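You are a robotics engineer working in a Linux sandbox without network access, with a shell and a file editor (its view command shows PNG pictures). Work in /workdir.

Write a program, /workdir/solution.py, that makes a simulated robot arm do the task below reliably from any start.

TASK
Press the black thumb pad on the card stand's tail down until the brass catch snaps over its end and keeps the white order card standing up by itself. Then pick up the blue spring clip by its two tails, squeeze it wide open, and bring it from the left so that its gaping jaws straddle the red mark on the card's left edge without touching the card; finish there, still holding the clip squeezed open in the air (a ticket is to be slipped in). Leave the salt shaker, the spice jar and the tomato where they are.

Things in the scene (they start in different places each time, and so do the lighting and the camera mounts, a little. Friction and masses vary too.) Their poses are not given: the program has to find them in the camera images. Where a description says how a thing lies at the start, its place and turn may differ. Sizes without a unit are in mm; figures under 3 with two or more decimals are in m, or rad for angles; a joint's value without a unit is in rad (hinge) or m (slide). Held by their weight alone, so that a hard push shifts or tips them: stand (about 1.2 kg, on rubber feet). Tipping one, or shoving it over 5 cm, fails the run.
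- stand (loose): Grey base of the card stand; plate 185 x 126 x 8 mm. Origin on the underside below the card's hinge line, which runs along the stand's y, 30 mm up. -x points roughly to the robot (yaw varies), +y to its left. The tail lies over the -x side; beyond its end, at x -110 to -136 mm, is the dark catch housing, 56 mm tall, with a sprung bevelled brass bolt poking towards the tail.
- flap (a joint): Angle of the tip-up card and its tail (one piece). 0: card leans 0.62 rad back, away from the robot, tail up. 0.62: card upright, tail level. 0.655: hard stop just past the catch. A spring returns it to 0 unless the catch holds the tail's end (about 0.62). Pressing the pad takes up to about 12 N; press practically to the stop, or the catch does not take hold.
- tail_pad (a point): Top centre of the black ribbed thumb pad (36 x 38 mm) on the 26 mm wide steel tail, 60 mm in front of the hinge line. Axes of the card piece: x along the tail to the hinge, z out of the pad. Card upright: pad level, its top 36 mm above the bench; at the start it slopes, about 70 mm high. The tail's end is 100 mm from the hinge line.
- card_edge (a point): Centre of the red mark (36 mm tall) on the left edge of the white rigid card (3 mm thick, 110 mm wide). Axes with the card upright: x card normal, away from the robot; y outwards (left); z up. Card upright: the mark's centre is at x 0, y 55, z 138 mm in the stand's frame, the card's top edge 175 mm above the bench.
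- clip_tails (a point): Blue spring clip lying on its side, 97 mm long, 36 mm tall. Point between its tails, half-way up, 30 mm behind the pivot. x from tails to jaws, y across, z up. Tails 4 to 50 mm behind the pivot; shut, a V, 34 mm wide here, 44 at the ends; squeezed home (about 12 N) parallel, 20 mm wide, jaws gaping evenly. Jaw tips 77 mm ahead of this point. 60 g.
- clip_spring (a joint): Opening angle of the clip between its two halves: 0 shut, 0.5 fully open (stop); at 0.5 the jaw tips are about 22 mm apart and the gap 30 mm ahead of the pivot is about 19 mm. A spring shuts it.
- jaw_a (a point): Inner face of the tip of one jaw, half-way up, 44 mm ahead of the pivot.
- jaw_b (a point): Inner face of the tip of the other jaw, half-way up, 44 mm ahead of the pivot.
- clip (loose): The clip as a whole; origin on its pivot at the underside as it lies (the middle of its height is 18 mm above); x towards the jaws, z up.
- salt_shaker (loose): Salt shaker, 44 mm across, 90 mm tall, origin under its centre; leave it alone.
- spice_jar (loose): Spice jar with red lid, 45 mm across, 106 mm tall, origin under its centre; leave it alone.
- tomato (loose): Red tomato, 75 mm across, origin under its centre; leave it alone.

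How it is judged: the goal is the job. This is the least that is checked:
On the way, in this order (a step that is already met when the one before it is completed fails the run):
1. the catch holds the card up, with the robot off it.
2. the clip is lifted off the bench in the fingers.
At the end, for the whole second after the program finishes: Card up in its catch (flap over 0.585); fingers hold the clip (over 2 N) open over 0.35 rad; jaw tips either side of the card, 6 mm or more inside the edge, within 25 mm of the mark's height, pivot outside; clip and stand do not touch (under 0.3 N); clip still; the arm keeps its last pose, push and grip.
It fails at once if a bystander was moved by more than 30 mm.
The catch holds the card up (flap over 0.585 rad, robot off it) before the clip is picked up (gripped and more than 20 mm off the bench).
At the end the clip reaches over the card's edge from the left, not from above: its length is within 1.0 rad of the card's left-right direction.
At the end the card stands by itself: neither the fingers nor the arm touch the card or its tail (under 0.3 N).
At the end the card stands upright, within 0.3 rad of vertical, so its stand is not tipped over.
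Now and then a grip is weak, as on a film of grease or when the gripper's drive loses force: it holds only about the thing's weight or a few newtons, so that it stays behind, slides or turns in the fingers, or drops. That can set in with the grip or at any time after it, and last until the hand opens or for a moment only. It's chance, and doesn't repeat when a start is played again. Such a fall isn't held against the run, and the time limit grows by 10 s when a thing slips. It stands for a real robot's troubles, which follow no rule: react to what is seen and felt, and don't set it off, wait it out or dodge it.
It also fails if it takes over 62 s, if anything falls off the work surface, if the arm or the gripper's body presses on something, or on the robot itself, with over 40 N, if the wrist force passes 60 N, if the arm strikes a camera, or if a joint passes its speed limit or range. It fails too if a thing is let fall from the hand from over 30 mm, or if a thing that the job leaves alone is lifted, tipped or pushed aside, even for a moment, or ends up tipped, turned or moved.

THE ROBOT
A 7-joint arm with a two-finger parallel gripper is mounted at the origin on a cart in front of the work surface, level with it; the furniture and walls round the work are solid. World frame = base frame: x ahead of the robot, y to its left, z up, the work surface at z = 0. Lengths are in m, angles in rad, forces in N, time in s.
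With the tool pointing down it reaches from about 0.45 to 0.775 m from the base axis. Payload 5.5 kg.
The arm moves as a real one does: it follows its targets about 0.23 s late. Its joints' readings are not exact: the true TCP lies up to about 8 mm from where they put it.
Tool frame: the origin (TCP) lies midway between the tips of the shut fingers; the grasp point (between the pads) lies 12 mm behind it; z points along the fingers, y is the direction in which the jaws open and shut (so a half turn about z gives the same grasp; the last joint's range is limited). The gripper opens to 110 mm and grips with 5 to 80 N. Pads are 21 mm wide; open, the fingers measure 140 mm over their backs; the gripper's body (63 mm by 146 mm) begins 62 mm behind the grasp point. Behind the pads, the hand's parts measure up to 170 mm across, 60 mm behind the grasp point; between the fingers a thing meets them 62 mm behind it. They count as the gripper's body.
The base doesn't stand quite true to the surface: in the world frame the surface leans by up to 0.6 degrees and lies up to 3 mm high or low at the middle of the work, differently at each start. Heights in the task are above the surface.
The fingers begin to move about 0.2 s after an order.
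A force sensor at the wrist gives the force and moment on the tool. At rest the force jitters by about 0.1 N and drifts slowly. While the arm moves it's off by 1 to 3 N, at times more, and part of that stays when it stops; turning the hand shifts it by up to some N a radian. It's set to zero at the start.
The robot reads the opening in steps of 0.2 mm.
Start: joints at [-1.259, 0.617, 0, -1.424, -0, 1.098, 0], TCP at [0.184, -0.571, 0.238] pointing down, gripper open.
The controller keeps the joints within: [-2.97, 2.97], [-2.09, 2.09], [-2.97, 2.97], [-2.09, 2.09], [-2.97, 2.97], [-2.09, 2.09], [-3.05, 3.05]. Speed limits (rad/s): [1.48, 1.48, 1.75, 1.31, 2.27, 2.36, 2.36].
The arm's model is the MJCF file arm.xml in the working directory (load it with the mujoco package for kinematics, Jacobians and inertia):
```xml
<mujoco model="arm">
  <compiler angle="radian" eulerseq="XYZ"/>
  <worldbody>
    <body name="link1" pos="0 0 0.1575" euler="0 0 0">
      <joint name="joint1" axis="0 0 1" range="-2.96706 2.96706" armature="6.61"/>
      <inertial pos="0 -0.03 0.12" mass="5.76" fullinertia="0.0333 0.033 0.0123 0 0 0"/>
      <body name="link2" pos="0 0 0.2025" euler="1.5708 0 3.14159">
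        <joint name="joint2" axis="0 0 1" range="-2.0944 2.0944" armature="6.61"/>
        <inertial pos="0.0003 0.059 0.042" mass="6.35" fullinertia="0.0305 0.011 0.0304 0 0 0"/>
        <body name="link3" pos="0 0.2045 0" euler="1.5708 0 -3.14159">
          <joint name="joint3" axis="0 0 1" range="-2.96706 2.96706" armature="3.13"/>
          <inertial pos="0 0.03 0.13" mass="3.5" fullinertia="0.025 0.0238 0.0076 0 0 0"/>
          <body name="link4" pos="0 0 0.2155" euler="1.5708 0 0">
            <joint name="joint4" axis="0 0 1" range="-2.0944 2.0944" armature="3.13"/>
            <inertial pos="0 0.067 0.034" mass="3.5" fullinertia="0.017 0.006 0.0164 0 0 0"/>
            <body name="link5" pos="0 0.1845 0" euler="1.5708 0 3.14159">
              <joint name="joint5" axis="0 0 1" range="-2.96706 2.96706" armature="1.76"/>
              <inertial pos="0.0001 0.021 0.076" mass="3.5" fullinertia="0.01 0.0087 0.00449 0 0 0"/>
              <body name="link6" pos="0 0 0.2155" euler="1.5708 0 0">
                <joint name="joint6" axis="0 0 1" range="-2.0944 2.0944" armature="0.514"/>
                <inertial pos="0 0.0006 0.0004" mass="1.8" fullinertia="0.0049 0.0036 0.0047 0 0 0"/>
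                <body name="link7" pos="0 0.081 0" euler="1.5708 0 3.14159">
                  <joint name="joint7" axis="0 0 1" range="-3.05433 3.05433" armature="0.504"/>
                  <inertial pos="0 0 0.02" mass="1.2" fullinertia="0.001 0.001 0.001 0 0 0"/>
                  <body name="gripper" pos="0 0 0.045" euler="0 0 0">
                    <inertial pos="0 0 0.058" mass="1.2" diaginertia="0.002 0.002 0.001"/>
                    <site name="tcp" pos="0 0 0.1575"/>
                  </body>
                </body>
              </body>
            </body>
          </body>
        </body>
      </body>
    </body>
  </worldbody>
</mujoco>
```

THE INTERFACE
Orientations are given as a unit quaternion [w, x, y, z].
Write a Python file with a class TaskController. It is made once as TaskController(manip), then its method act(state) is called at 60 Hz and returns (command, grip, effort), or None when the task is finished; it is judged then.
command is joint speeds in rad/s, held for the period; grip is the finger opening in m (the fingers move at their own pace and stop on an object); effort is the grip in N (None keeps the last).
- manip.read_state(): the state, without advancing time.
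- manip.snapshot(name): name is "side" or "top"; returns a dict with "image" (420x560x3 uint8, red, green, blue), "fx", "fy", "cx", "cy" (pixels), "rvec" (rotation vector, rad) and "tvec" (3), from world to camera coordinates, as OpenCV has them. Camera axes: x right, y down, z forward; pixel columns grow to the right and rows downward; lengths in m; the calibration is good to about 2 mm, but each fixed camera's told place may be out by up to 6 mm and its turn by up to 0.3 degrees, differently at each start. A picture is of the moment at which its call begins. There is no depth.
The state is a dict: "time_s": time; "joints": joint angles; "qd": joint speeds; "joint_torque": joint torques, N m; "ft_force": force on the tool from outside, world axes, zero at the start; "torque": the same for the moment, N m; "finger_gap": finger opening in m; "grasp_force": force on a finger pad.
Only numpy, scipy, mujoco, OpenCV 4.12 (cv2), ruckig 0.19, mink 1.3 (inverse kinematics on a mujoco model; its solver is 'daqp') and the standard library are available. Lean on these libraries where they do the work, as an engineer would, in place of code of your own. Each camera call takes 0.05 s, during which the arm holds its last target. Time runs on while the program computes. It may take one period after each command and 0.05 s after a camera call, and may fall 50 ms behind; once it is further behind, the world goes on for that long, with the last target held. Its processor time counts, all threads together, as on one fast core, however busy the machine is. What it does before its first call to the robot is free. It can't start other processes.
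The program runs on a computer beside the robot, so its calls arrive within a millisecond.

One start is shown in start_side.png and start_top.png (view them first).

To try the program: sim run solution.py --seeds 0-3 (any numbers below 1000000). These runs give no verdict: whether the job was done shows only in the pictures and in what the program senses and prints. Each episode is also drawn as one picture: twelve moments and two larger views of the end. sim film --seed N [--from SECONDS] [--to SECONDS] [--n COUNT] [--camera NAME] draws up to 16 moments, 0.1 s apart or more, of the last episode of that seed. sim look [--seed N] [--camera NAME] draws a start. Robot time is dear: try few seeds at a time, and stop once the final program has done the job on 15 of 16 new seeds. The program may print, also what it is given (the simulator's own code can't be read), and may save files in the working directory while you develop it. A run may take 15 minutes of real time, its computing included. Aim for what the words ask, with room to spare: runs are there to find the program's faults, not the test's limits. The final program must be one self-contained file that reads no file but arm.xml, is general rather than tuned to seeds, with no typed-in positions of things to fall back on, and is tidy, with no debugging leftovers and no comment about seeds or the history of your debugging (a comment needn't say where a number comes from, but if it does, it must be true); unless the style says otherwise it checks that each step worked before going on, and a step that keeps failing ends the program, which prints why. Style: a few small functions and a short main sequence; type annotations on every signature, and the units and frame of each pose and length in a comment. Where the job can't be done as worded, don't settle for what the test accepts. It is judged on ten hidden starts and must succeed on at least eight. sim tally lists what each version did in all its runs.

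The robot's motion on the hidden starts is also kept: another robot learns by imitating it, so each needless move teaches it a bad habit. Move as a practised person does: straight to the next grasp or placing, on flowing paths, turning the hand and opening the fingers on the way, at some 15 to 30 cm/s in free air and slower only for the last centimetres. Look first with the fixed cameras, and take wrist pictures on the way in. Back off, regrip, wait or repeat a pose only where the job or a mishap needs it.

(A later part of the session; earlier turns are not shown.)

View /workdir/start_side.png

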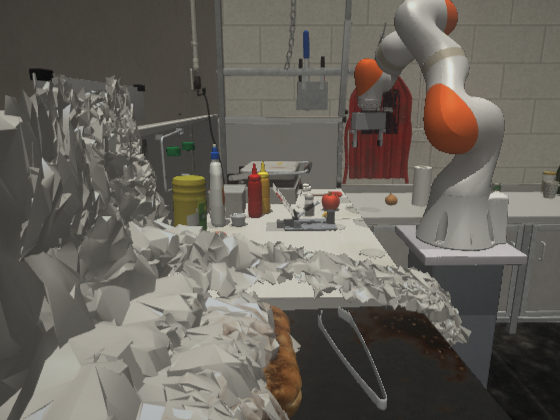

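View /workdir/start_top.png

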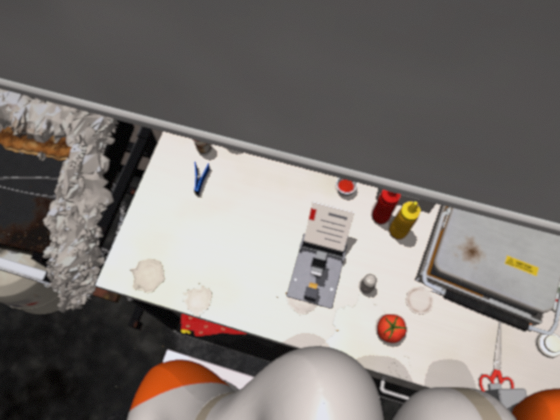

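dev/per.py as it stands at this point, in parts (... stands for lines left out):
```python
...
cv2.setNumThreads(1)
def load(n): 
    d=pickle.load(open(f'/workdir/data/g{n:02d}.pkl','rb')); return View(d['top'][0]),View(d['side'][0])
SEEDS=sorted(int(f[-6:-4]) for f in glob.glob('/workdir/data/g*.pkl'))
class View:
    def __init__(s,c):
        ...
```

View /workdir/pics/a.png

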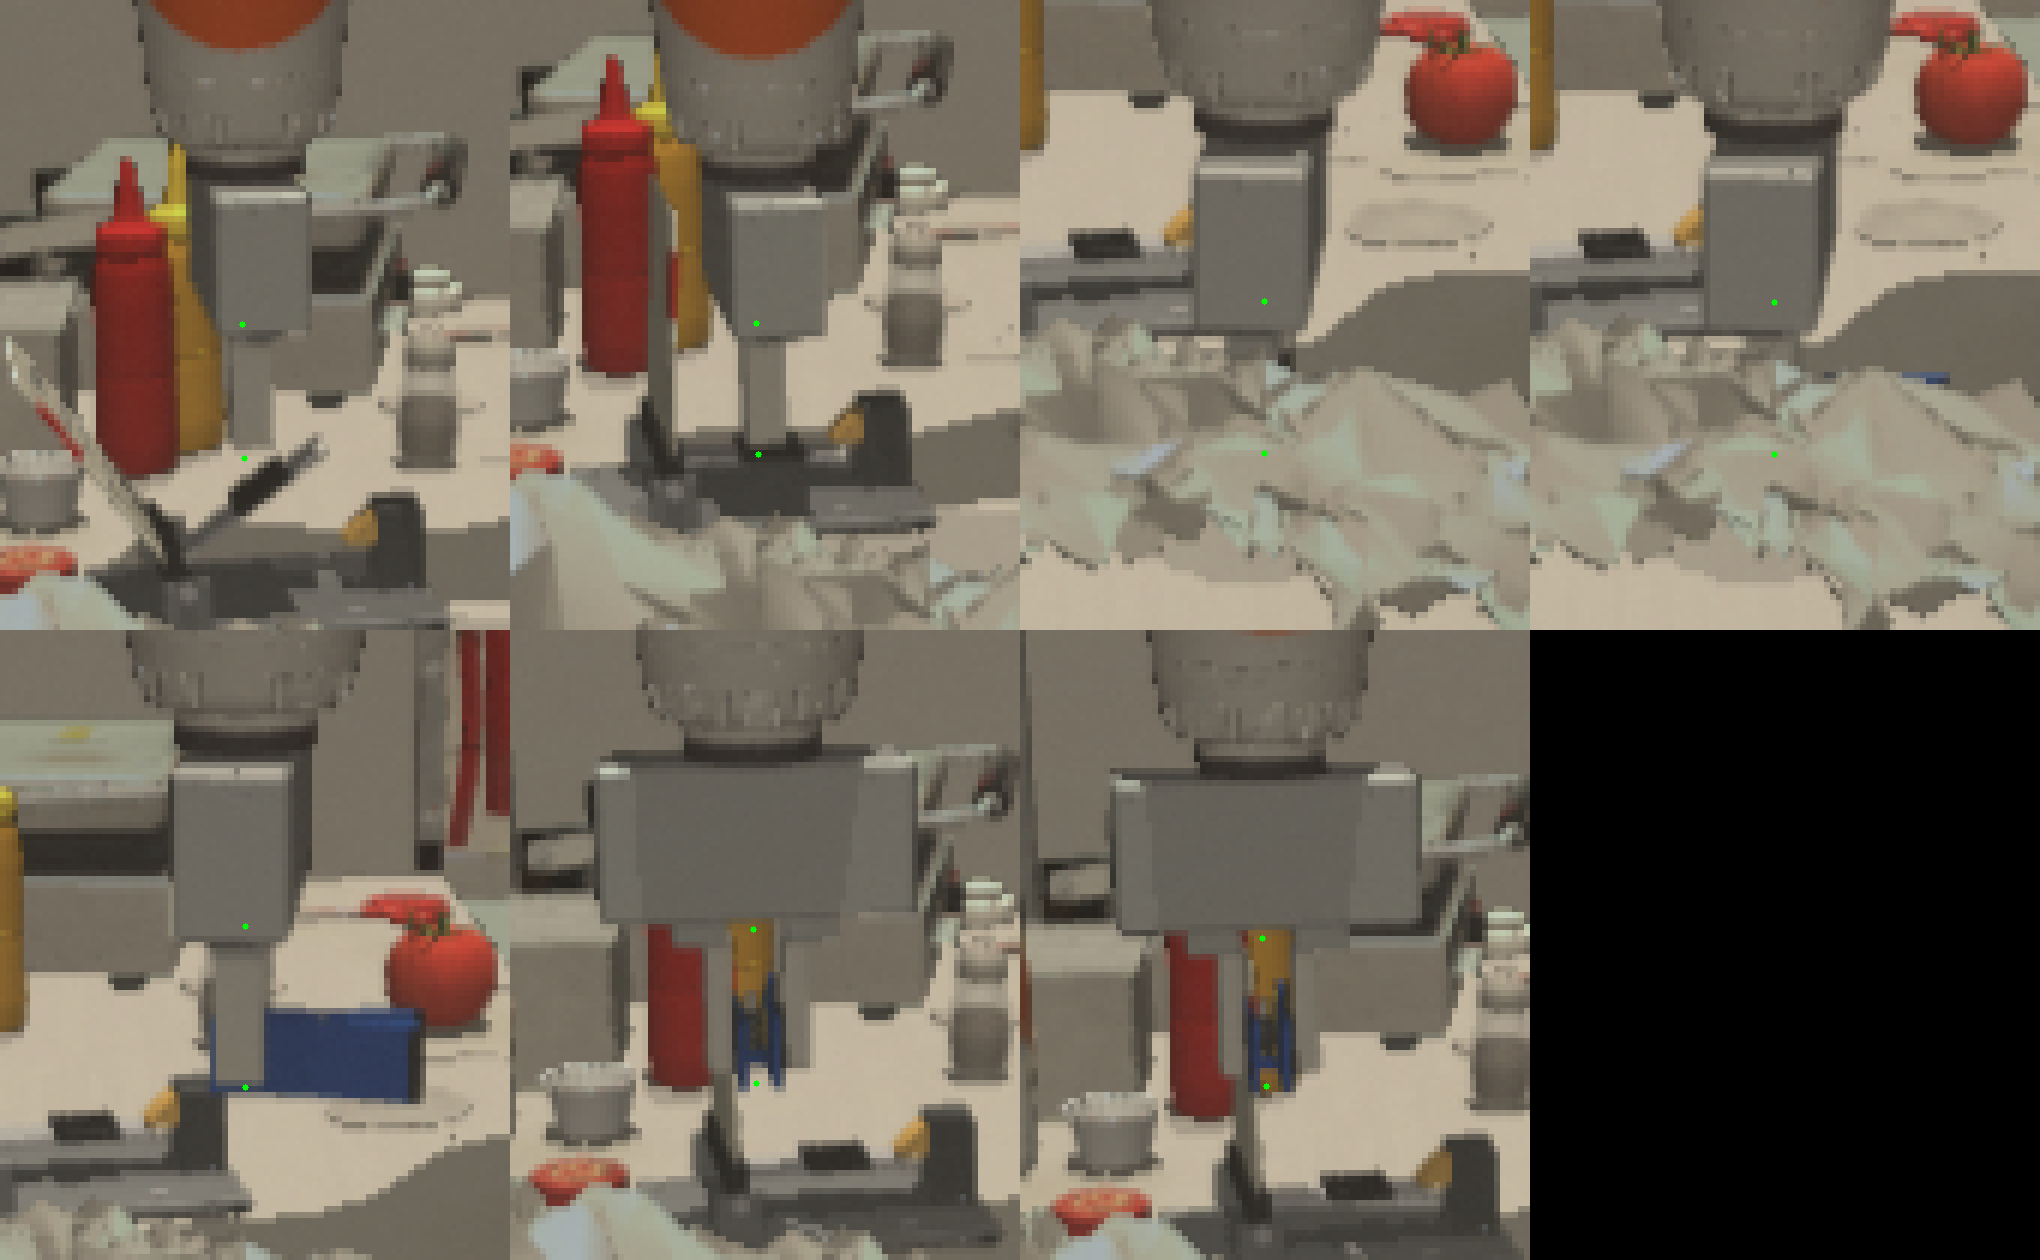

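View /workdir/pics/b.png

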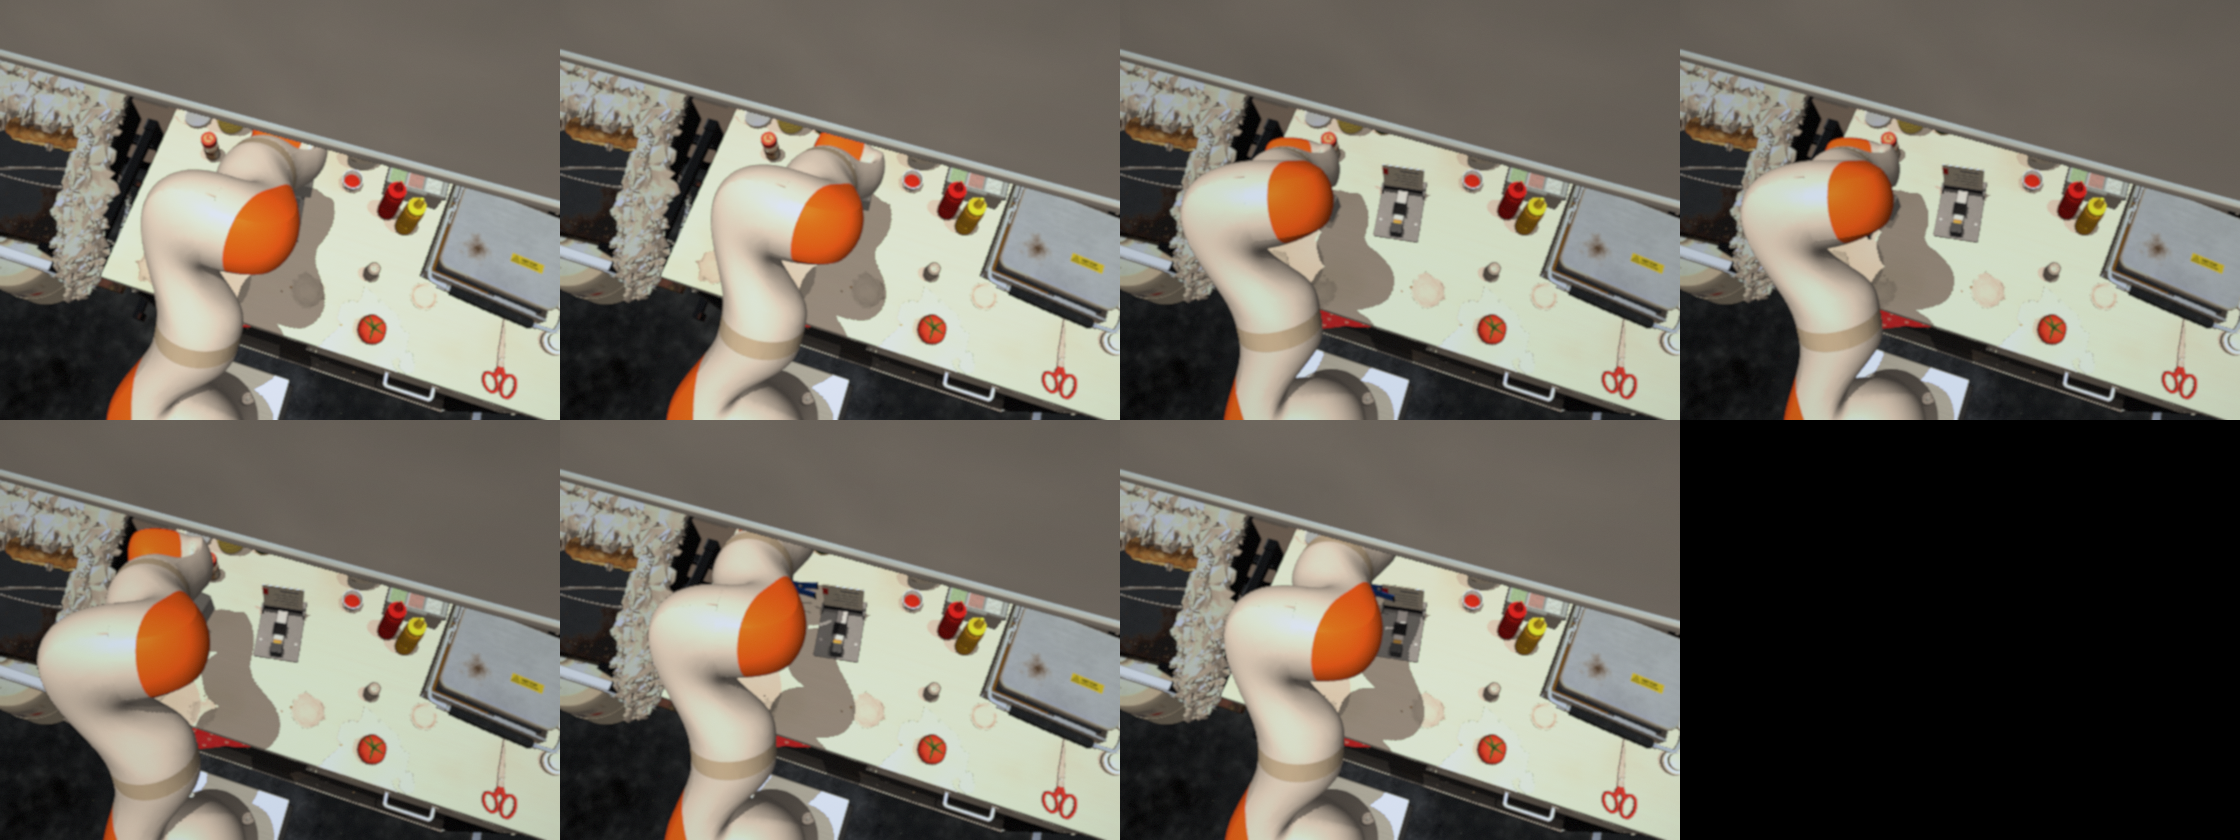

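```bash
cd /workdir; cat > solution.py <<'E'
"""Latch the order card upright, then hold the spring clip open astride the card's red mark.

Lengths are in m, angles in rad, forces in N and frames are the robot's base frame, unless a
comment says otherwise. Three kinds of pose are used:
  hand pose   [x, y, z, yaw, lean] of the grasp point. Yaw is the heading of the tool's x axis;
              lean tips the top of the hand towards that heading (0: fingers straight down).
  stand pose  [x, y, z, yaw] of the stand's origin.
  clip pose   [x, y, yaw] of the point between the tails of the clip as it lies on the bench.
"""
from collections.abc import Callable, Generator
from dataclasses import dataclass
from itertools import product
from pathlib import Path
from typing import Any

import cv2
import mink
import mujoco
import numpy as np
from ruckig import InputParameter, Ruckig, Synchronization, Trajectory
from scipy.optimize import least_squares
from scipy.spatial.transform import Rotation

Array = np.ndarray
Motion = Generator[Array, None, Any]      # yields joint speeds, rad/s, one set per period
Parts = tuple[Array, Array]               # box corners (n, 8, 3) and colours (n, channels)
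Evidence = Callable[[Array], Array]       # clip poses (n, 3) -> log likelihoods (n,)

PERIOD = 1 / 60                           # s
JOINT_SPEEDS = 0.85 * np.array([1.48, 1.48, 1.75, 1.31, 2.27, 2.36, 2.36])   # rad/s
TIP = 0.012                               # fingertips beyond the grasp point
FREE_SPEED = 0.27                         # m/s

UPRIGHT = 0.62                            # flap angle in the catch
PAD_AT_STOP = 0.0335                      # height of the fingertips on the pad, pressed home
MARK = np.array([0.0, 0.055, 0.138])      # stand frame, card upright
STAND_MIDDLE = np.array([-0.06, 0.0, 0.03])   # stand frame, middle of what the side camera fits

CLIP_REACH = 0.074                        # from between the tails to the jaws' inner tips
CLIP_MIDDLE = 0.018                       # half the clip's height
SQUEEZED_GAP = 0.0195                     # finger opening with the tails squeezed home
GRIP_FORCE = 30.0
GRASP_HEIGHT = 0.022                      # grasp point above the bench
BITE = 0.020                              # jaw tips inside the card's edge at the end
STAND_OFF = 0.025                         # jaw tips outside the card's edge for the last look
# Clip poses searched: the bench within the arm's reach, ahead of the robot and to its left.
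SEARCH_LOW, SEARCH_HIGH = np.array([0.36, -0.10, 0.0]), np.array([0.72, 0.40, 2 * np.pi])

cv2.setNumThreads(1)
random = np.random.default_rng(0)


class Failure(Exception):
    """A step that cannot be done; the message says why."""


# ------------------------------------------------------------------------------------ shapes

CORNERS = np.array(list(product((False, True), repeat=3)))
FACES = np.array([[0, 1, 3, 2], [4, 6, 7, 5], [0, 4, 5, 1], [2, 3, 7, 6], [0, 2, 6, 4], [1, 5, 7, 3]])


def turn(yaw: float, pitch: float = 0.0) -> Array:
    """Rotation matrix: yaw about z, then pitch about the new y (positive takes x down)."""
    return Rotation.from_euler("ZY", [yaw, pitch]).as_matrix()


def on_stand(stand: Array, points: Array) -> Array:
    """Points (..., 3) from the stand's frame to the base frame."""
    return np.asarray(points) @ turn(stand[3]).T + stand[:3]


def box(x0: float, x1: float, y0: float, y1: float, z0: float, z1: float) -> Array:
    """Corners, in m, of the box between limits given in mm."""
    return np.where(CORNERS, [x1, y1, z1], [x0, y0, z0]) / 1000


def stand_parts(flap: float) -> Parts:
    """The stand in its own frame, in drawing order, with RGB colours."""
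    def swung(corners: Array) -> Array:
        return corners @ turn(0.0, UPRIGHT - flap).T + [0.0, 0.0, 0.03]

    bolt = box(-110, -94, -10, 10, 36.5, 50)
    bolt[[5, 7], 0] = -0.107
    black, grey = (35, 35, 35), (130, 130, 135)
    corners, colours = zip(
        (box(-140.5, 44.5, -63, 63, 2, 8), (150, 150, 155)),            # plate
        (box(-12, 12, -63, -57, 8, 36), grey),                          # right hinge cheek
        (swung(box(-1.5, 1.5, -55, 55, 0, 145)), (225, 220, 215)),      # card
        (swung(box(-1.7, 1.7, 44, 55.2, 90, 126)), (190, 30, 30)),      # mark
        (swung(box(-3.5, 3.5, -55, 55, 0, 16)), black),                 # card holder
        (swung(box(-100, -3.5, -13, 13, -2, 2)), (185, 185, 185)),      # tail
        (swung(box(-78, -42, -19, 19, 2, 6)), black),                   # thumb pad
        (box(-12, 12, 57, 63, 8, 36), grey),                            # left hinge cheek
        (bolt, (235, 175, 70)),
        (box(-135, -110, -15.5, 15.5, 8, 56), (85, 85, 88)))            # catch housing
    return np.array(corners), np.array(colours, float)


def open_clip_half(side: int) -> list[Array]:
    """Tail, jaw and black jaw tip of one half; frame: between the tails, x towards the jaws."""
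    y0, y1 = sorted((6 * side, 10 * side))
    jaw, tip = box(30, 73, y0, y1, -18, 18), box(73, 77, y0, y1, -18, 18)
    for corners in (jaw, tip):
        corners[:, 1] += side * 0.113 * (corners[:, 0] - 0.03)
    return [box(-20, 30, y0, y1, -18, 18), jaw, tip]


def shut_clip_points() -> Array:
    """Points (n, 3) all over the blue of the shut clip; frame: on the bench between the tails."""
    along = np.linspace(-0.048, 0.040, 12)
    half = np.c_[along, 0.008 + 0.113 * np.maximum(along, 0.0), 0 * along] @ turn(-0.25).T
    return np.array([[x + 0.03, side * y, z] for z in (0.005, 0.018, 0.031)
                     for x, y, _ in half for side in (-1, 1)])


CLIP_POINTS = shut_clip_points()
CLIP_OUTLINE = CLIP_POINTS[:len(CLIP_POINTS) // 3]
CLIP_HALVES = {side: np.array(open_clip_half(side)) for side in (-1, 1)}


def lay_out(clips: Array, points: Array) -> Array:
    """Points (m, 3) of the clip's frame in the base frame, for n clip poses: (n, m, 3)."""
    cos, sin = np.cos(clips[:, 2:]), np.sin(clips[:, 2:])
    x, y, z = points.T
    return np.stack([clips[:, :1] + cos * x - sin * y, clips[:, 1:2] + sin * x + cos * y, 0 * cos + z], -1)


# ---------------------------------------------------------------------------------- pictures

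class Picture:
    """A snapshot with its calibration. Pixels are (column, row)."""

    def __init__(self, shot: dict) -> None:
        self.rgb = shot["image"].astype(np.float32)
        self.axes = cv2.Rodrigues(np.asarray(shot["rvec"]))[0]
        self.eye = -self.axes.T @ shot["tvec"]
        self.focal = np.array([shot["fx"], shot["fy"]])
        self.centre = np.array([shot["cx"], shot["cy"]])

    def project(self, points: Array) -> Array:
        seen = (points - self.eye) @ self.axes.T
        return seen[..., :2] / seen[..., 2:] * self.focal + self.centre

    def cast(self, pixels: Array, height: float) -> Array:
        """Where the pixels' rays meet the level plane at this height."""
        rays = np.insert((pixels - self.centre) / self.focal, 2, 1.0, axis=-1) @ self.axes
        return self.eye + rays * (height - self.eye[2]) / rays[..., 2:]

    def sample(self, image: Array, points: Array) -> Array:
        """Values of an image of this picture's size at points (n, m, 3)."""
        return cv2.remap(image, self.project(points).astype(np.float32), None, cv2.INTER_LINEAR)

    def window(self, points: Array, margin: int) -> tuple[slice, slice]:
        """Rows and columns round the points, with a margin in pixels."""
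        pixels = self.project(points).reshape(-1, 2)
        low = np.maximum(pixels.min(0) - margin, 0).astype(int)
        high = np.minimum(pixels.max(0) + margin + 1, self.rgb.shape[1::-1]).astype(int)
        return slice(low[1], high[1]), slice(low[0], high[0])

    def draw(self, parts: Parts, window: tuple[slice, slice], ground: int, shade: float) -> Array:
        """The window with the boxes drawn in order; upright faces are darkened by `shade`."""
        fine = 5
        (corners, colours), (rows, columns) = parts, window
        size = (columns.stop - columns.start, rows.stop - rows.start)
        image = np.full((size[1] * fine, size[0] * fine, colours.shape[1]), ground, np.uint8)
        pixels = (self.project(corners) - [columns.start, rows.start] + 0.5) * fine - 0.5
        pixels = np.round(16 * pixels).astype(np.int32)
        quads = corners[:, FACES]
        normals = np.cross(quads[:, :, 1] - quads[:, :, 0], quads[:, :, 3] - quads[:, :, 0])
        upward = np.maximum(normals[..., 2], 0.0) / np.linalg.norm(normals, axis=2)
        light = 1 - shade + shade * np.sqrt(upward)
        for part, face in zip(*np.nonzero((normals * (self.eye - quads[:, :, 0])).sum(2) > 0)):
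            colour = (colours[part] * light[part, face]).tolist()
            cv2.fillConvexPoly(image, pixels[part, FACES[face]], colour, cv2.LINE_8, 4)
        return cv2.resize(image, size, interpolation=cv2.INTER_AREA).astype(np.float32)


def edges(rgb: Array, blur: float) -> Array:
    """Gradients of brightness and of warmth, which depend little on the lighting."""
    logs = np.log(cv2.GaussianBlur(rgb, (0, 0), blur) + 40)
    tones = np.dstack([logs.mean(2), 0.7 * (logs[..., 0] - logs[..., 2])])
    return np.dstack([cv2.Sobel(tones, -1, 1, 0), cv2.Sobel(tones, -1, 0, 1)]) / 8


def blueness(rgb: Array, low: float, high: float) -> Array:
    """0 to 1 as the share of blue above red and green goes from `low` to `high`."""
    share = (rgb[..., 2] - np.maximum(rgb[..., 0], rgb[..., 1])) / (rgb[..., 2] + 20)
    return np.clip((share - low) / (high - low), 0, 1).astype(np.float32)


def clear_of_shelf(top: Picture) -> Array:
    """1 at the top picture's pixels this side of the shelf, which looks the same all along y."""
    xs, ys = np.arange(0.34, 1.0, 0.002), np.arange(-0.3, 0.65, 0.005)
    grid = np.stack(np.broadcast_arrays(xs[:, None], ys, 0.0), -1)
    plain = np.abs(np.diff(top.sample(top.rgb.mean(2), grid), axis=1)).mean(1) < 2.0
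    limit = xs[plain].min(initial=xs[-1]) - 0.004
    pixels = np.dstack(np.meshgrid(*map(np.arange, top.rgb.shape[1::-1])))
    return (top.cast(pixels, 0.0)[..., 0] < limit).astype(np.float32)


def bare_bench(side: Picture) -> Array:
    """1 at the side picture's pixels that lie in large featureless patches."""
    grey = cv2.GaussianBlur(side.rgb.mean(2), (0, 0), 0.6)
    flat = cv2.morphologyEx(grey, cv2.MORPH_GRADIENT, np.ones((3, 3))) < 4
    _, labels, stats, _ = cv2.connectedComponentsWithStats(flat.astype(np.uint8), connectivity=4)
    large = flat & (stats[labels, cv2.CC_STAT_AREA] > 120)
    return cv2.dilate(large.astype(np.float32), np.ones((3, 3)))


def refine(mismatch: Callable[[Array], Array], start: Array, doubt: Array, steps: Array) -> Array:
    """Parameters with the least mismatch, given a prior of `start` +- `doubt`.

    `steps` are changes that move the drawing by about half a pixel.
    """
    def residuals(moved: Array) -> Array:
        return np.r_[mismatch(start + moved * steps).ravel(), moved * steps / doubt]

    def slopes(moved: Array) -> Array:
        return np.stack([residuals(moved + e) - residuals(moved - e) for e in np.eye(len(start))], 1) / 2

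    fit = least_squares(residuals, np.zeros(len(start)), slopes, x_scale=4.0, xtol=0.02, max_nfev=8)
    return start + fit.x * steps


# --------------------------------------------------------------------------- finding the stand

def stand_edges(picture: Picture, parts: Parts, stand: Array, window: tuple[slice, slice],
                blur: float) -> Array:
    """The edges that the stand would show in the window."""
    return edges(picture.draw((on_stand(stand, parts[0]), parts[1]), window, 225, 0.45), blur)


def slide_stand(picture: Picture, parts: Parts, stand: Array, seen: Array, blur: float,
                reach: int) -> tuple[float, Array]:
    """Best match within `reach` pixels of a stand pose: its correlation, and the pose there."""
    window = picture.window(on_stand(stand, parts[0]), reach + 4)
    model = stand_edges(picture, parts, stand, window, blur)[reach:-reach, reach:-reach]
    real = edges(picture.rgb[window], 0.7) * seen[window][..., None]
    _, best, _, place = cv2.minMaxLoc(cv2.matchTemplate(real, model, cv2.TM_CCORR))
    origin = picture.cast(picture.project(stand[:3]) + place - reach, stand[2])
    return best / np.linalg.norm(real) / np.linalg.norm(model), np.r_[origin, stand[3]]


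def fit_stand(picture: Picture, parts: Parts, stand: Array, seen: Array, blur: float,
              doubt: Array) -> Array:
    """The stand pose, as this camera has it, that best explains the edges in the picture."""
    window = picture.window(on_stand(stand, parts[0]), 4)
    real, weight = edges(picture.rgb[window], 0.7), seen[window][..., None]

    def mismatch(pose: Array) -> Array:
        return 0.25 * weight * np.arcsinh((stand_edges(picture, parts, pose, window, blur) - real) / 0.04)

    return refine(mismatch, stand, doubt, np.array([0.0015, 0.003, 0.0015, 0.02]))


def brass_spots(side: Picture) -> list[Array]:
    """Places within reach where a small brass-coloured blob may be the catch's bolt."""
    hue, saturation, value = cv2.split(cv2.cvtColor(side.rgb / 255, cv2.COLOR_RGB2HSV))
    brass = (np.abs(hue - 38) < 12) & (saturation > 0.4) & (value > 0.25)
    _, _, stats, centres = cv2.connectedComponentsWithStats(brass.astype(np.uint8))
    spots = [side.cast(centre, 0.042) for area, centre in zip(stats[:, cv2.CC_STAT_AREA], centres)
             if 2 <= area <= 60]
    return [spot for spot in spots if 0.3 < spot[0] < 0.7 and abs(spot[1]) < 0.35]


def stand_from_side(side: Picture) -> Array:
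    """The stand pose as the side camera has it: exact across the view, rough in depth."""
    parts, seen = stand_parts(0.0), np.ones(side.rgb.shape[:2], np.float32)
    guesses = [np.r_[spot - turn(yaw) @ [-0.104, 0.0, 0.042], yaw]
               for spot in brass_spots(side) for yaw in np.linspace(-0.4, 0.4, 9)]
    matches = [slide_stand(side, parts, guess, seen, 0.7, 3) for guess in guesses]
    score, stand = max(matches, key=lambda match: match[0], default=(0.0, None))
    if score < 0.2:
        raise Failure("the card stand is not to be seen")
    return fit_stand(side, parts, stand, seen, 0.7, np.array([0.05, 0.05, 0.003, 0.3]))


def stand_from_top(top: Picture, seen: Array, guess: Array) -> Array | None:
    """The stand pose as the top camera has it, or None if the shelf hides the plate's front."""
    parts, guess = stand_parts(0.0), guess * [1, 1, 0, 1]
    if top.sample(seen, on_stand(guess, [[[-0.128, 0.0, 0.008]]])).item() < 1:
        return None
    _, stand = slide_stand(top, parts, guess, seen, 1.2, 20)
    return fit_stand(top, parts, stand, seen, 1.2, np.array([0.01, 0.01, 0.0005, 0.03]))


@dataclass
class Scene:
    """What is known about the stand and about the errors of the side camera."""
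    from_side: Array              # stand pose as the side camera has it
    from_top: Array | None        # stand pose as the top camera has it
    bench: float = 0.0            # the bench's height as the arm felt it at the stand
    offset: Array | None = None   # [x, y, z] from where the arm puts a thing to where the side camera does

    def along_ray(self, point: Array, eye: Array, axis: int, value: float) -> Array:
        """A point of the stand (own frame) slid along the side camera's ray to a given coordinate."""
        offset = np.zeros(3) if self.offset is None else self.offset
        seen = on_stand(self.from_side, point) - offset
        ray = seen + offset - eye
        return seen + ray * (value - seen[axis]) / ray[axis]

    def stand(self, eye: Array) -> Array:
        """The best stand pose for the arm to use; `eye` is the side camera's place."""
        yaw = (self.from_side if self.from_top is None else self.from_top)[3]
        middle = self.along_ray(STAND_MIDDLE, eye, 2, self.bench + STAND_MIDDLE[2])
        if self.offset is None:
            middle = on_stand(self.from_side, STAND_MIDDLE)
        if self.from_top is not None:
            above = on_stand(self.from_top, STAND_MIDDLE)
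            trust = 0.9 if self.offset is None else 0.4
            middle = self.along_ray(STAND_MIDDLE, eye, 1, trust * above[1] + (1 - trust) * middle[1])
            if self.offset is None:
                middle[0] = (middle[0] + above[0]) / 2
        return np.r_[(middle - turn(yaw) @ STAND_MIDDLE)[:2], self.bench, yaw]

    def mark(self, eye: Array) -> Array:
        """The centre of the red mark, once the side camera's offset is known."""
        rough = on_stand(self.stand(eye), MARK)
        return np.r_[self.along_ray(MARK, eye, 1, rough[1])[:2], rough[2]]


# ---------------------------------------------------------------------------- finding the clip

def seen_by_cameras(top: Picture, side: Picture, side_offset: Array) -> Evidence:
    """Blue counts for a clip pose and bare bench against it; hidden places say nothing."""
    seen = clear_of_shelf(top)
    lit = top.rgb[(seen > 0) & (top.rgb.mean(2) > 130)]
    tint = np.median(lit / lit.mean(1, keepdims=True), axis=0)
    above = (blueness(top.rgb / tint, 0.08, 0.25) - 0.3) * seen
    blue = blueness(side.rgb, 0.15, 0.3)
    beside = cv2.GaussianBlur(2.0 * blue - 0.25 * bare_bench(side) * (1 - blue), (0, 0), 1.8)

    def evidence(clips: Array) -> Array:
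        points = lay_out(clips, CLIP_POINTS)
        return 2.0 * top.sample(above, points).sum(1) + side.sample(beside, points + side_offset).sum(1)

    return evidence


def left_of(stand: Array) -> Evidence:
    """At the start the clip lies well clear of the stand, its jaws more or less towards the robot."""
    def evidence(clips: Array) -> Array:
        aside = (clips[:, :2] - stand[:2]) @ turn(stand[3])[:2, 1]
        return -3.0 * (1 + np.cos(clips[:, 2])) - 8.0 * (aside < 0.12)

    return evidence


def near(clip: Array, distance: float, angle: float) -> Evidence:
    """The clip lies within about this distance and this angle of a clip pose."""
    def evidence(clips: Array) -> Array:
        apart = np.linalg.norm(clips[:, :2] - clip[:2], axis=1)
        return (np.cos(clips[:, 2] - clip[2]) - 1) / angle**2 - 0.5 * (apart / distance)**2

    return evidence


def meeting(clips: Array, grasp: Array, opening: float) -> Array:
    """For each clip pose, what open fingers lowered at a hand pose meet.

    Columns: it is under the finger on the hand's right, under the left one, between the fingers.
    """
    ahead, left, _ = np.moveaxis((lay_out(clips, CLIP_OUTLINE) - grasp[:3]) @ turn(grasp[3]), 2, 0)
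    under = [((np.abs(ahead) < 0.013) & (np.abs(side * left - opening / 2 - 0.006) < 0.009)).any(1)
             for side in (-1, 1)]
    between = ((np.abs(ahead) < 0.007) & (np.abs(left) < opening / 2)).any(1)
    return np.c_[under[0], under[1], between & ~under[0] & ~under[1]]


def felt(grasp: Array, opening: float, outcome: int | None) -> Evidence:
    """The fingers met the clip as in a column of `meeting`, or (None) not at all."""
    def evidence(clips: Array) -> Array:
        met = meeting(clips, grasp, opening)
        return -5.0 * (met.any(1) if outcome is None else ~met[:, outcome])

    return evidence


def likely_clips(clues: list[Evidence]) -> Array:
    """Clip poses (n, 3) drawn in proportion to how well they fit all clues (annealed sampling)."""
    def score(clips: Array) -> Array:
        outside = ((clips < SEARCH_LOW) | (clips > SEARCH_HIGH))[:, :2].any(1)
        return sum(clue(clips) for clue in clues) - 100.0 * outside

    clips = random.uniform(SEARCH_LOW, SEARCH_HIGH, (20000, 3))
    scores, before = score(clips), 0.0
    for sharpness, step in ((0.15, 1.0), (0.3, 0.6), (0.6, 0.35), (1.0, 0.2)):
        weights = np.exp((sharpness - before) * (scores - scores.max()))
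        chosen = random.choice(len(clips), 800, p=weights / weights.sum())
        clips, scores, before = clips[chosen], scores[chosen], sharpness
        for _ in range(6):
            trials = clips + step * random.normal(size=clips.shape) * [0.006, 0.006, 0.12]
            trial_scores = score(trials)
            taken = np.log(random.random(len(clips))) < sharpness * (trial_scores - scores)
            clips[taken], scores[taken] = trials[taken], trial_scores[taken]
    return clips


def grasp_pose(clip: Array, bench: float) -> Array:
    """Hand pose for a clip pose. Far out, the hand leans away from what stands behind the clip."""
    yaw = (clip[2] - 0.4) % (2 * np.pi) + 0.4
    lean = np.interp(clip[0], [0.56, 0.62], [0.0, 0.35]) * (np.cos(yaw) < -0.5)
    return np.r_[clip[:2], bench + GRASP_HEIGHT, yaw, lean]


def plan_grasp(clips: Array, bench: float) -> tuple[Array, float, bool]:
    """Hand pose, finger opening, and whether the clip is sure to pass between the fingers.

    If the clip's place is in doubt, this is the wide pinch most likely to catch some of it.
    """
    mean = np.r_[clips[:, :2].mean(0), np.angle(np.exp(1j * clips[:, 2]).mean())]
    grasp = grasp_pose(mean, bench)
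    if clips[:, :2].std(0).max() < 0.005:
        return grasp, 0.08, True
    pinches = [grasp] + [grasp_pose(np.r_[place, mean[2]], bench)
                         for place in lay_out(clips[:80], np.array([[0.015, 0.0, 0.0]]))[:, 0, :2]]
    chances = np.array([meeting(clips[:400], pinch, 0.105)[:, 2].mean() for pinch in pinches])
    chances[0] *= 1.15
    return pinches[chances.argmax()], 0.105, False


# ------------------------------------------------------------------------ the clip in the hand

@dataclass
class Hold:
    """How the clip sits in the fingers."""
    ahead: float      # the point between the tails from the grasp point, along the clip's x
    above: float      # the same along the clip's z
    pitch: float      # the clip's x axis below the tool's x axis
    match: float = 1.0    # overlap, 0 to 1, of the blue seen and the blue expected


def held_parts(hand: Array, gap: float, hold: Hold, eye: Array) -> Parts:
    """Fingers and open clip in the base frame, far parts first; the colour is 255 where blue."""
    tool, clip = turn(hand[3], hand[4]), turn(hand[3], hand[4] + hold.pitch)
    nearer = 1 if tool[:, 1] @ (eye - hand[:3]) > 0 else -1
    fingers = {side: (box(-10.5, 10.5, -6, 6, -12, 62) + [0.0, side * (gap / 2 + 0.006), 0.0]) @ tool.T
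               for side in (-1, 1)}
    halves = {side: (half + [hold.ahead, 0.0, hold.above]) @ clip.T for side, half in CLIP_HALVES.items()}
    pivot = (box(25, 35, -5.5, 5.5, -17, 17) + [hold.ahead, 0.0, hold.above]) @ clip.T
    corners = [fingers[-nearer], *halves[-nearer][::-1], pivot, *halves[nearer][::-1], fingers[nearer]]
    return np.array(corners) + hand[:3], 255.0 * np.array([[0, 0, 1, 1, 0, 0, 1, 1, 0]]).T


def blue_outline(side: Picture, hand: Array, gap: float, hold: Hold, window: tuple[slice, slice]) -> Array:
    """The blue, 0 to 1, that the held clip would show in the window."""
    drawn = side.draw(held_parts(hand, gap, hold, side.eye), window, 0, 0.0)
    return cv2.GaussianBlur(drawn / 255, (0, 0), 0.8)


def blue_seen(side: Picture, window: tuple[slice, slice]) -> Array:
    return cv2.GaussianBlur(blueness(side.rgb[window], 0.1, 0.3), (0, 0), 0.9)


def guess_hold(side: Picture, hand: Array, gap: float) -> Hold:
    """A rough hold from a broadside picture, however the clip has slid or turned."""
    window = side.window(hand[:3], 48)
    real, tries = blue_seen(side, window), []
    for pitch in np.arange(-0.4, 1.9, 0.2) - hand[4]:
        model = blue_outline(side, hand, gap, Hold(-0.028, 0.0, pitch), window)[24:-24, 24:-24]
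        _, score, _, place = cv2.minMaxLoc(cv2.matchTemplate(real, model, cv2.TM_CCORR))
        axes = turn(hand[3], hand[4] + pitch)[:, ::2].T
        pixels_per_m = (side.project(hand[:3] + 0.01 * axes) - side.project(hand[:3])).T / 0.01
        ahead, above = np.linalg.lstsq(pixels_per_m, np.array(place) - 24.0)[0]
        tries.append((score, Hold(ahead - 0.028, above, pitch)))
    return max(tries, key=lambda entry: entry[0])[1]


def fit_hold(side: Picture, hand: Array, gap: float, hold: Hold, offset: Array,
             doubt: Array) -> tuple[Hold, Array]:
    """The hold and the side camera's offset; `doubt` is for ahead, above, pitch, offset x and z."""
    window = side.window(held_parts(hand + np.r_[offset, 0, 0], gap, hold, side.eye)[0][1:-1], 9)
    real = blue_seen(side, window)

    def model(values: Array) -> Array:
        return blue_outline(side, hand + [values[3], 0, values[4], 0, 0], gap, Hold(*values[:3]), window)

    start = np.array([hold.ahead, hold.above, hold.pitch, offset[0], offset[2]])
    best = refine(lambda values: 3.0 * (model(values) - real), start, doubt,
                  np.array([0.0013, 0.0013, 0.025, 0.0013, 0.0013]))
    drawn = model(best)
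    match = 2 * (drawn * real).sum() / ((drawn**2).sum() + (real**2).sum() + 1e-6)
    return Hold(*best[:3], match), np.array([best[3], 0.0, best[4]])


# ----------------------------------------------------------------------------------- the arm

class Arm:
    """Smooth moves between hand poses, the gripper's orders and the robot's senses."""

    def __init__(self, manip: Any) -> None:
        model = mujoco.MjModel.from_xml_path("arm.xml")
        self.target, self.measured = mink.Configuration(model), mink.Configuration(model)
        self.tool = mink.FrameTask("tcp", "site", position_cost=1.0, orientation_cost=0.3)
        self.elbow_up = mink.PostureTask(model, cost=[0, 0, 0.02, 0, 0, 0, 0])
        self.elbow_up.set_target(np.zeros(7))
        self.manip = manip
        self.pose = np.array([0.0, 0.0, 0.0, np.pi, 0.0])       # hand pose ordered
        self.sense(manip.read_state())
        self.target.update(self.state["joints"])
        self.halt()
        self.opening, self.effort = self.gap, GRIP_FORCE

    def sense(self, state: dict) -> None:
        self.state, self.gap = state, state["finger_gap"]
        self.measured.update(state["joints"])
        tcp = self.measured.get_transform_frame_to_world("tcp", "site")
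        axes = tcp.rotation().as_matrix()
        yaw = np.arctan2(axes[1, 0], axes[0, 0])
        yaw += 2 * np.pi * np.round((self.pose[3] - yaw) / (2 * np.pi))
        self.hand = np.r_[tcp.translation() - TIP * axes[:, 2], yaw, -np.arcsin(axes[2, 0])]

    def look(self, camera: str) -> Picture:
        """A picture; `hand` and `gap` are then those of its moment."""
        self.sense(self.manip.read_state())
        return Picture(self.manip.snapshot(camera))

    def halt(self) -> None:
        """Take the target back to where the lagging arm is now."""
        self.pose, self.velocity, self.acceleration = self.hand.copy(), np.zeros(5), np.zeros(5)

    def step(self) -> Array:
        """Joint speeds that take the arm's target to the ordered hand pose."""
        axes = turn(self.pose[3], self.pose[4]) @ np.diag([1.0, -1.0, -1.0])
        self.tool.set_target(mink.SE3.from_rotation_and_translation(
            mink.SO3.from_matrix(axes), self.pose[:3] + TIP * axes[:, 2]))
        speeds = mink.solve_ik(self.target, [self.tool, self.elbow_up], PERIOD, "daqp", damping=1e-6)
        speeds /= max(1.0, (np.abs(speeds) / JOINT_SPEEDS).max())
        self.target.integrate_inplace(speeds, PERIOD)
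        return speeds

    def move(self, goal: Array, speed: float = FREE_SPEED, blend: float = 0.0,
             until: Callable[[], bool] = lambda: False) -> Motion:
        """Head for a hand pose, handing over `blend` short of it; returns whether `until` came true."""
        way = np.abs(goal[:3] - self.pose[:3]) + 1e-6
        plan, path = InputParameter(5), Trajectory(5)
        plan.current_position, plan.target_position = self.pose, goal
        plan.current_velocity, plan.current_acceleration = self.velocity, self.acceleration
        plan.max_velocity = [speed * way.max() / np.linalg.norm(way)] * 3 + [1.5, 0.9]
        plan.max_acceleration, plan.max_jerk = [0.9] * 3 + [4.0, 3.0], [7.0] * 3 + [25.0, 20.0]
        plan.synchronization = Synchronization.Phase
        Ruckig(5).calculate(plan, path)
        for time in np.arange(0.0, path.duration, PERIOD) + PERIOD:
            if until():
                return True
            if np.linalg.norm(goal[:3] - self.pose[:3]) < blend:
                break
            self.pose, self.velocity, self.acceleration = map(np.array, path.at_time(min(time, path.duration)))
            yield self.step()
        return False

    def stay(self, seconds: float, until: Callable[[], bool] = lambda: False) -> Motion:
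        """Keep the target for at most this long; returns whether `until` came true."""
        for _ in range(round(seconds / PERIOD)):
            if until():
                return True
            yield self.step()
        return False

    def arrive(self, within: float, until: Callable[[], bool] = lambda: False) -> Motion:
        """Let the arm catch up with its target; returns whether `until` came true first."""
        yield from self.stay(1.0, lambda: until() or np.linalg.norm(self.hand[:3] - self.pose[:3]) < within)
        return until()

    def feeler(self, name: str) -> Callable[[], Array]:
        """A function that gives the change from now on in "ft_force" or "torque"."""
        zero = self.state[name].copy()
        return lambda: self.state[name] - zero


# ----------------------------------------------------------------------------------- the job

class TaskController:
    def __init__(self, manip: Any) -> None:
        self.arm = Arm(manip)
        self.motion = self.job()

    def act(self, state: dict) -> tuple[Array, float, float] | None:
        self.arm.sense(state)
        try:
            return next(self.motion), self.arm.opening, self.arm.effort
        except StopIteration:
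            return None
        except Failure as reason:
            print(f"Stopped: {reason}.")
            return None

    def job(self) -> Motion:
        clues = self.survey()
        clips = likely_clips(clues)
        yield from self.latch_card()
        yield from self.leave_stand(plan_grasp(clips, self.scene.bench))
        for _ in range(5):
            yield from self.pick_clip(clues, clips)
            if (yield from self.lift_clip()) and (yield from self.straddle_mark()):
                print("Done: the card is latched and the open clip straddles its mark.")
                return
            clues = yield from (self.look_for_clip() if self.hand_empty() else self.put_down())
            clips = likely_clips(clues)
        raise Failure("the clip would not stay properly in the fingers")

    def survey(self) -> list[Evidence]:
        """Find the stand; returns the clues to where the clip is."""
        top, side = self.arm.look("top"), self.arm.look("side")
        from_side = stand_from_side(side)
        self.eye = side.eye
        self.scene = Scene(from_side, stand_from_top(top, clear_of_shelf(top), from_side))
        return [left_of(self.scene.stand(self.eye)), self.camera_clue(top, side)]

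    def camera_clue(self, top: Picture, side: Picture) -> Evidence:
        middles = [on_stand(pose, STAND_MIDDLE) for pose in (self.scene.from_side, self.scene.stand(self.eye))]
        return seen_by_cameras(top, side, middles[0] - middles[1] + [0.0, 0.0, self.scene.bench])

    def at_stand(self, x: float, y: float, z: float) -> Array:
        """Hand pose, square to the stand, with the fingertips at a point of the stand's frame."""
        stand = self.scene.stand(self.eye)
        return np.r_[on_stand(stand, [x, y, z + TIP]), stand[3] + np.pi, 0.0]

    def latch_card(self) -> Motion:
        """Press the pad along its arc to the stop and rise; a pad that follows is not latched."""
        arm = self.arm
        arm.opening = 0.0 if self.scene.from_top is not None else 0.026   # spread if y is in doubt
        yield from arm.move(self.at_stand(-0.045, 0.0, 0.135), blend=0.06)
        for press_force in (20.0, 27.0, 34.0):
            yield from arm.move(self.at_stand(-0.041, 0.0, 0.08), 0.18, blend=0.015)
            force = arm.feeler("ft_force")
            yield from arm.move(self.at_stand(-0.054, 0.0, 0.046), 0.07, blend=0.002)
            if not (yield from arm.move(self.at_stand(-0.059, 0.0, 0.018), 0.011,
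                                        until=lambda: force()[2] > press_force)):
                raise Failure("the fingers went down beside the thumb pad")
            arm.halt()
            stop = arm.hand[2]
            yield from arm.move(self.at_stand(-0.062, 0.0, 0.085), 0.15, blend=0.025)
            yield from arm.move(self.at_stand(-0.062, 0.03, 0.1), 0.15, until=lambda: arm.hand[2] > stop + 0.012)
            if arm.state["grasp_force"] < 0.3:
                self.scene.bench = stop - TIP - PAD_AT_STOP
                return
        raise Failure("the catch does not take hold")

    def leave_stand(self, plan: tuple[Array, float, bool]) -> Motion:
        """Pass in front of the card to its left side, opening the fingers."""
        grasp, self.arm.opening, _ = plan
        stand = self.scene.stand(self.eye)
        x, y, _ = (grasp[:3] - stand[:3]) @ turn(stand[3])
        yield from self.arm.move(self.at_stand(min(-0.06, (x - 0.06) / 2), min(0.15, 0.8 * y), 0.1), blend=0.05)

    def pick_clip(self, clues: list[Evidence], clips: Array) -> Motion:
        """Close the fingers on the clip. Where no camera sees it, each miss narrows the search."""
        arm = self.arm
        for _ in range(10):
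            grasp, opening, sure = plan_grasp(clips, self.scene.bench)
            arm.opening, arm.effort = opening, GRIP_FORCE
            outcome = yield from self.lower_fingers(grasp, sure)
            if outcome is None:
                arm.opening = 0.0
                yield from arm.stay(1.0, lambda: self.hand_empty() or arm.state["grasp_force"] > 0.9 * GRIP_FORCE)
                yield from arm.stay(0.05)
                if not self.hand_empty():
                    self.grasp = grasp
                    return
            print("The clip was not between the fingers; searching on.")
            clues = (yield from self.look_for_clip()) if sure else clues + [felt(grasp, opening, outcome)]
            clips = likely_clips(clues)
        raise Failure("the clip cannot be found")

    def lower_fingers(self, grasp: Array, sure: bool) -> Motion:
        """Take the open fingers to a hand pose; returns which one (0, 1) landed on something, if any."""
        arm, hover = self.arm, np.array([0.0, 0.0, 0.055, 0.0, 0.0])
        sideways = (grasp[:3] - arm.pose[:3]) @ turn(grasp[3])[:, 1]
        low = arm.pose[2] < grasp[2] + 0.03
        if not (sure and low and abs(sideways) < 0.012):
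            if low:
                yield from arm.move(np.r_[arm.pose[:2], grasp[2], arm.pose[3:]] + hover, blend=0.015)
            yield from arm.move(grasp + hover, blend=0.02)
        torque = arm.feeler("torque")

        def touch() -> bool:
            return arm.state["grasp_force"] > 1.0 and arm.gap > 0.07

        if not sure:
            yield from arm.move(grasp + 0.55 * hover, 0.12, blend=0.002)
        if (yield from arm.move(grasp, 0.09 if sure else 0.025, until=touch)):
            arm.halt()
            yield from arm.stay(0.05)
            return int(torque() @ turn(grasp[3])[:, 0] > 0)
        return None

    def hand_empty(self) -> bool:
        return self.arm.gap < 0.004

    def squeeze_lost(self) -> bool:
        return abs(self.arm.gap - SQUEEZED_GAP) > 0.002

    def beside_mark(self, depth: float) -> Array:
        """Hand pose that holds the clip level, with its jaw tips this far inside the card's edge."""
        yaw, hold = self.scene.stand(self.eye)[3] + 1.5 * np.pi, self.hold
        place = self.scene.mark(self.eye) + turn(yaw) @ [depth - CLIP_REACH - hold.ahead, 0.0, -hold.above]
        return np.r_[place, yaw, -hold.pitch]

    def inspect_hold(self) -> None:
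        """Measure the hold afresh from a picture of the clip's broad side."""
        side = self.arm.look("side")
        hand, gap = self.arm.hand, self.arm.gap
        offset = np.zeros(3) if self.scene.offset is None else self.scene.offset
        guess = guess_hold(side, hand + np.r_[offset, 0, 0], gap)
        self.hold, offset = fit_hold(side, hand, gap, guess, offset, np.array([0.02, 0.02, 0.3, 0.008, 0.008]))
        if self.hold_good():
            self.scene.offset = offset

    def hold_good(self) -> bool:
        hold = self.hold
        return (not self.squeeze_lost() and hold.match > 0.85 and abs(hold.ahead) < 0.014
                and -0.014 < hold.above < 0.008 and abs(hold.pitch + self.grasp[4]) < 0.12)

    def lift_clip(self) -> Motion:
        """Lift the clip towards the card and check the hold on the way; returns whether it is good."""
        arm = self.arm
        self.hold = Hold(0.0, CLIP_MIDDLE - GRASP_HEIGHT, -self.grasp[4])
        if arm.gap > SQUEEZED_GAP + 0.002:
            return False
        goal = self.beside_mark(-STAND_OFF - 0.01)
        broadside = np.clip(arm.pose[3], np.pi + 0.1, np.pi + 0.6)
        above = np.r_[arm.pose[:2], goal[2] + 0.005, arm.pose[3:]]
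        show = np.r_[0.7 * above[:3] + 0.3 * goal[:3], broadside, goal[4]]

        def shown() -> bool:
            return self.hand_empty() or (arm.hand[2] > goal[2] - 0.006 and abs(arm.hand[3] - broadside) < 0.3)

        yield from arm.move(above, blend=0.06, until=self.hand_empty)
        yield from arm.move(show, until=shown)
        yield from arm.arrive(0.003, shown)
        if self.hand_empty():
            return False
        self.inspect_hold()
        return self.hold_good()

    def still_held(self) -> bool:
        """Check the hold from behind the clip, which also lines the clip up with the card."""
        side = self.arm.look("side")
        hold, offset = fit_hold(side, self.arm.hand, self.arm.gap, self.hold, self.scene.offset,
                                np.array([0.0003, 0.0003, 0.05, 0.003, 0.002]))
        if (self.squeeze_lost() or hold.match < 0.7 or abs(hold.pitch - self.hold.pitch) > 0.1
                or abs(offset[2] - self.scene.offset[2]) > 0.005):
            return False
        self.scene.offset = offset
        return True

    def straddle_mark(self) -> Motion:
        """Bring the jaws round the mark; returns False if the clip slips on the way."""
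        arm, aim = self.arm, np.zeros(5)
        for _ in range(3):
            yield from arm.move(self.beside_mark(-STAND_OFF) + aim, until=self.squeeze_lost)
            yield from arm.arrive(0.004, self.squeeze_lost)
            if not self.still_held():
                return False
            torque = arm.feeler("torque")

            def trouble() -> bool:
                return self.squeeze_lost() or np.linalg.norm(torque()[:2]) > 0.2

            yield from arm.move(self.beside_mark(-0.012) + aim, 0.06, blend=0.003)
            if not ((yield from arm.move(self.beside_mark(BITE) + aim, 0.05, until=trouble))
                    or (yield from arm.arrive(0.0003, trouble))):
                return self.still_held()
            arm.halt()
            if not self.squeeze_lost():
                print("The clip touched the card; backing off.")
                push = np.cross(torque(), [0.0, 0.0, -1.0])
                across = turn(arm.pose[3])[:, 1]
                aim[:3] += 0.004 * across * (push @ across) / np.linalg.norm(push)
        raise Failure("the clip keeps touching the card")

    def clear_of_card(self) -> Motion:
        """Draw the hand straight out to the left if it is near the card."""
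        stand, pose = self.scene.stand(self.eye), self.arm.pose
        outward = turn(stand[3])[:, 1]
        short = MARK[1] + CLIP_REACH + STAND_OFF - (pose[:3] - stand[:3]) @ outward
        if short > 0.01 and pose[2] > 0.1:
            yield from self.arm.move(pose + np.r_[short * outward, 0, 0], 0.12, blend=0.005)

    def put_down(self) -> Motion:
        """Lay a badly held clip on the bench and let go; returns the clues to where it then is."""
        arm, bench = self.arm, self.scene.bench
        print("The clip is not properly held; gripping it again.")
        if arm.pose[2] > bench + 0.04:
            yield from self.clear_of_card()
            spot = np.array([0.46, np.clip(self.scene.stand(self.eye)[1] + 0.22, 0.2, 0.3), arm.pose[2], np.pi, 0.0])
            if abs(arm.pose[3] - np.pi) > 0.9:
                yield from arm.move(spot, until=lambda: self.hand_empty() or arm.hand[3] < np.pi + 0.5)
                self.inspect_hold()
            if self.hand_empty():
                return (yield from self.look_for_clip())
            yield from self.lay_flat(spot)
            if self.hand_empty():
                return (yield from self.look_for_clip())
        clip = np.r_[(arm.hand[:3] + turn(arm.hand[3])[:, 0] * self.hold.ahead)[:2], arm.hand[3]]
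        arm.opening = 0.08
        yield from arm.stay(0.8, lambda: arm.gap > 0.07)
        return [near(clip, 0.003, 0.05)]

    def lay_flat(self, spot: Array) -> Motion:
        """Lower the clip at a hand pose's x, y and yaw; the bench turns a drooping clip level."""
        arm, hold, bench = self.arm, self.hold, self.scene.bench
        lean = np.clip(-hold.pitch, -0.6, 0.0)
        corners = (CLIP_HALVES[1] + [hold.ahead, 0.0, hold.above]) @ turn(0.0, lean + hold.pitch).T
        depth = -corners[..., 2].min()
        yield from arm.move(np.r_[spot[:2], bench + depth + 0.012, spot[3], lean], blend=0.004, until=self.hand_empty)
        arm.effort = 13.0
        force = arm.feeler("ft_force")
        back = -turn(spot[3])[:2, 0] * max(depth - 0.03, 0.0)
        rest = np.r_[spot[:2] + back, bench + max(CLIP_MIDDLE - hold.above - 0.002, 0.018), spot[3], 0.0]
        if ((yield from arm.move(rest, 0.06, until=lambda: force()[2] > 15.0))
                or (yield from arm.arrive(0.002, lambda: force()[2] > 15.0))):
            arm.halt()

    def look_for_clip(self) -> Motion:
        """Swing the arm out of the cameras' way; returns the clues to where the lost clip is."""
        arm, stand = self.arm, self.scene.stand(self.eye)
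        print("Looking for the clip again.")
        last = arm.hand[[0, 1, 3]]
        arm.opening = 0.08
        yield from arm.move(np.r_[arm.pose[:2], 0.23, arm.pose[3:]], blend=0.02)
        yield from arm.move(np.array([0.47, stand[1] - 0.13, 0.23, np.pi, 0.0]))
        yield from arm.arrive(0.02)
        clues = [near(last, 0.06, 1.0), self.camera_clue(arm.look("top"), arm.look("side"))]
        grasp, _, _ = plan_grasp(likely_clips(clues), stand[2])
        yield from arm.move(np.r_[grasp[:2], 0.22, grasp[3:]], blend=0.04)
        return clues
E
cat > dev/t6.py <<'E'
import sys,pickle,glob,time; sys.path.insert(0,'/workdir')
from solution import *
import solution as S
from per import sheet
np.set_printoptions(precision=3,suppress=True,linewidth=170)
E=[];ims=[]
for f in sorted(glob.glob('/workdir/data/g*.pkl')):
    d=pickle.load(open(f,'rb')); top,side=Picture(d['top'][0]),Picture(d['side'][0])
    t0=time.process_time(); a=stand_from_side(side); b=stand_from_top(top,clear_of_shelf(top),a); t1=time.process_time()
    sc=Scene(a,b); st=sc.stand(side.eye)
    off=on_stand(a,STAND_MIDDLE)-on_stand(st,STAND_MIDDLE)
    cl=likely_clips([left_of(st),seen_by_cameras(top,side,off)]); g=plan_grasp(cl,0); t2=time.process_time()
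    print(f[-6:-4],a,None if b is None else ((a-b)*1000).round(),cl.mean(0),cl.std(0),g[0][:2],g[2],'%.2f'%meeting(cl,g[0],g[1])[:,2].mean(),'%.2f %.2f'%(t1-t0,t2-t1))
    if b is not None: E.append(a-b)
    if not g[2]:
        im=side.rgb[190:320,200:380].copy(); im[...,1]+=40*bare_bench(side)[190:320,200:380]; im=cv2.resize(im.clip(0,255),None,fx=2.7,fy=2.7,interpolation=0).astype('uint8')
        for p in (side.project(np.c_[cl[:,:2],cl[:,0]*0+.018]+off)-[200,190])*2.7: im[int(p[1])%351,int(p[0])%486]=(255,0,0)
        cv2.putText(im,f[-6:-4],(5,20),0,.7,(255,255,0),2); ims.append(im)
print(np.mean(E,0),np.std(E,0)); sheet(ims,4,'/workdir/pics/a.png')
E
cd dev; python t6.py
```

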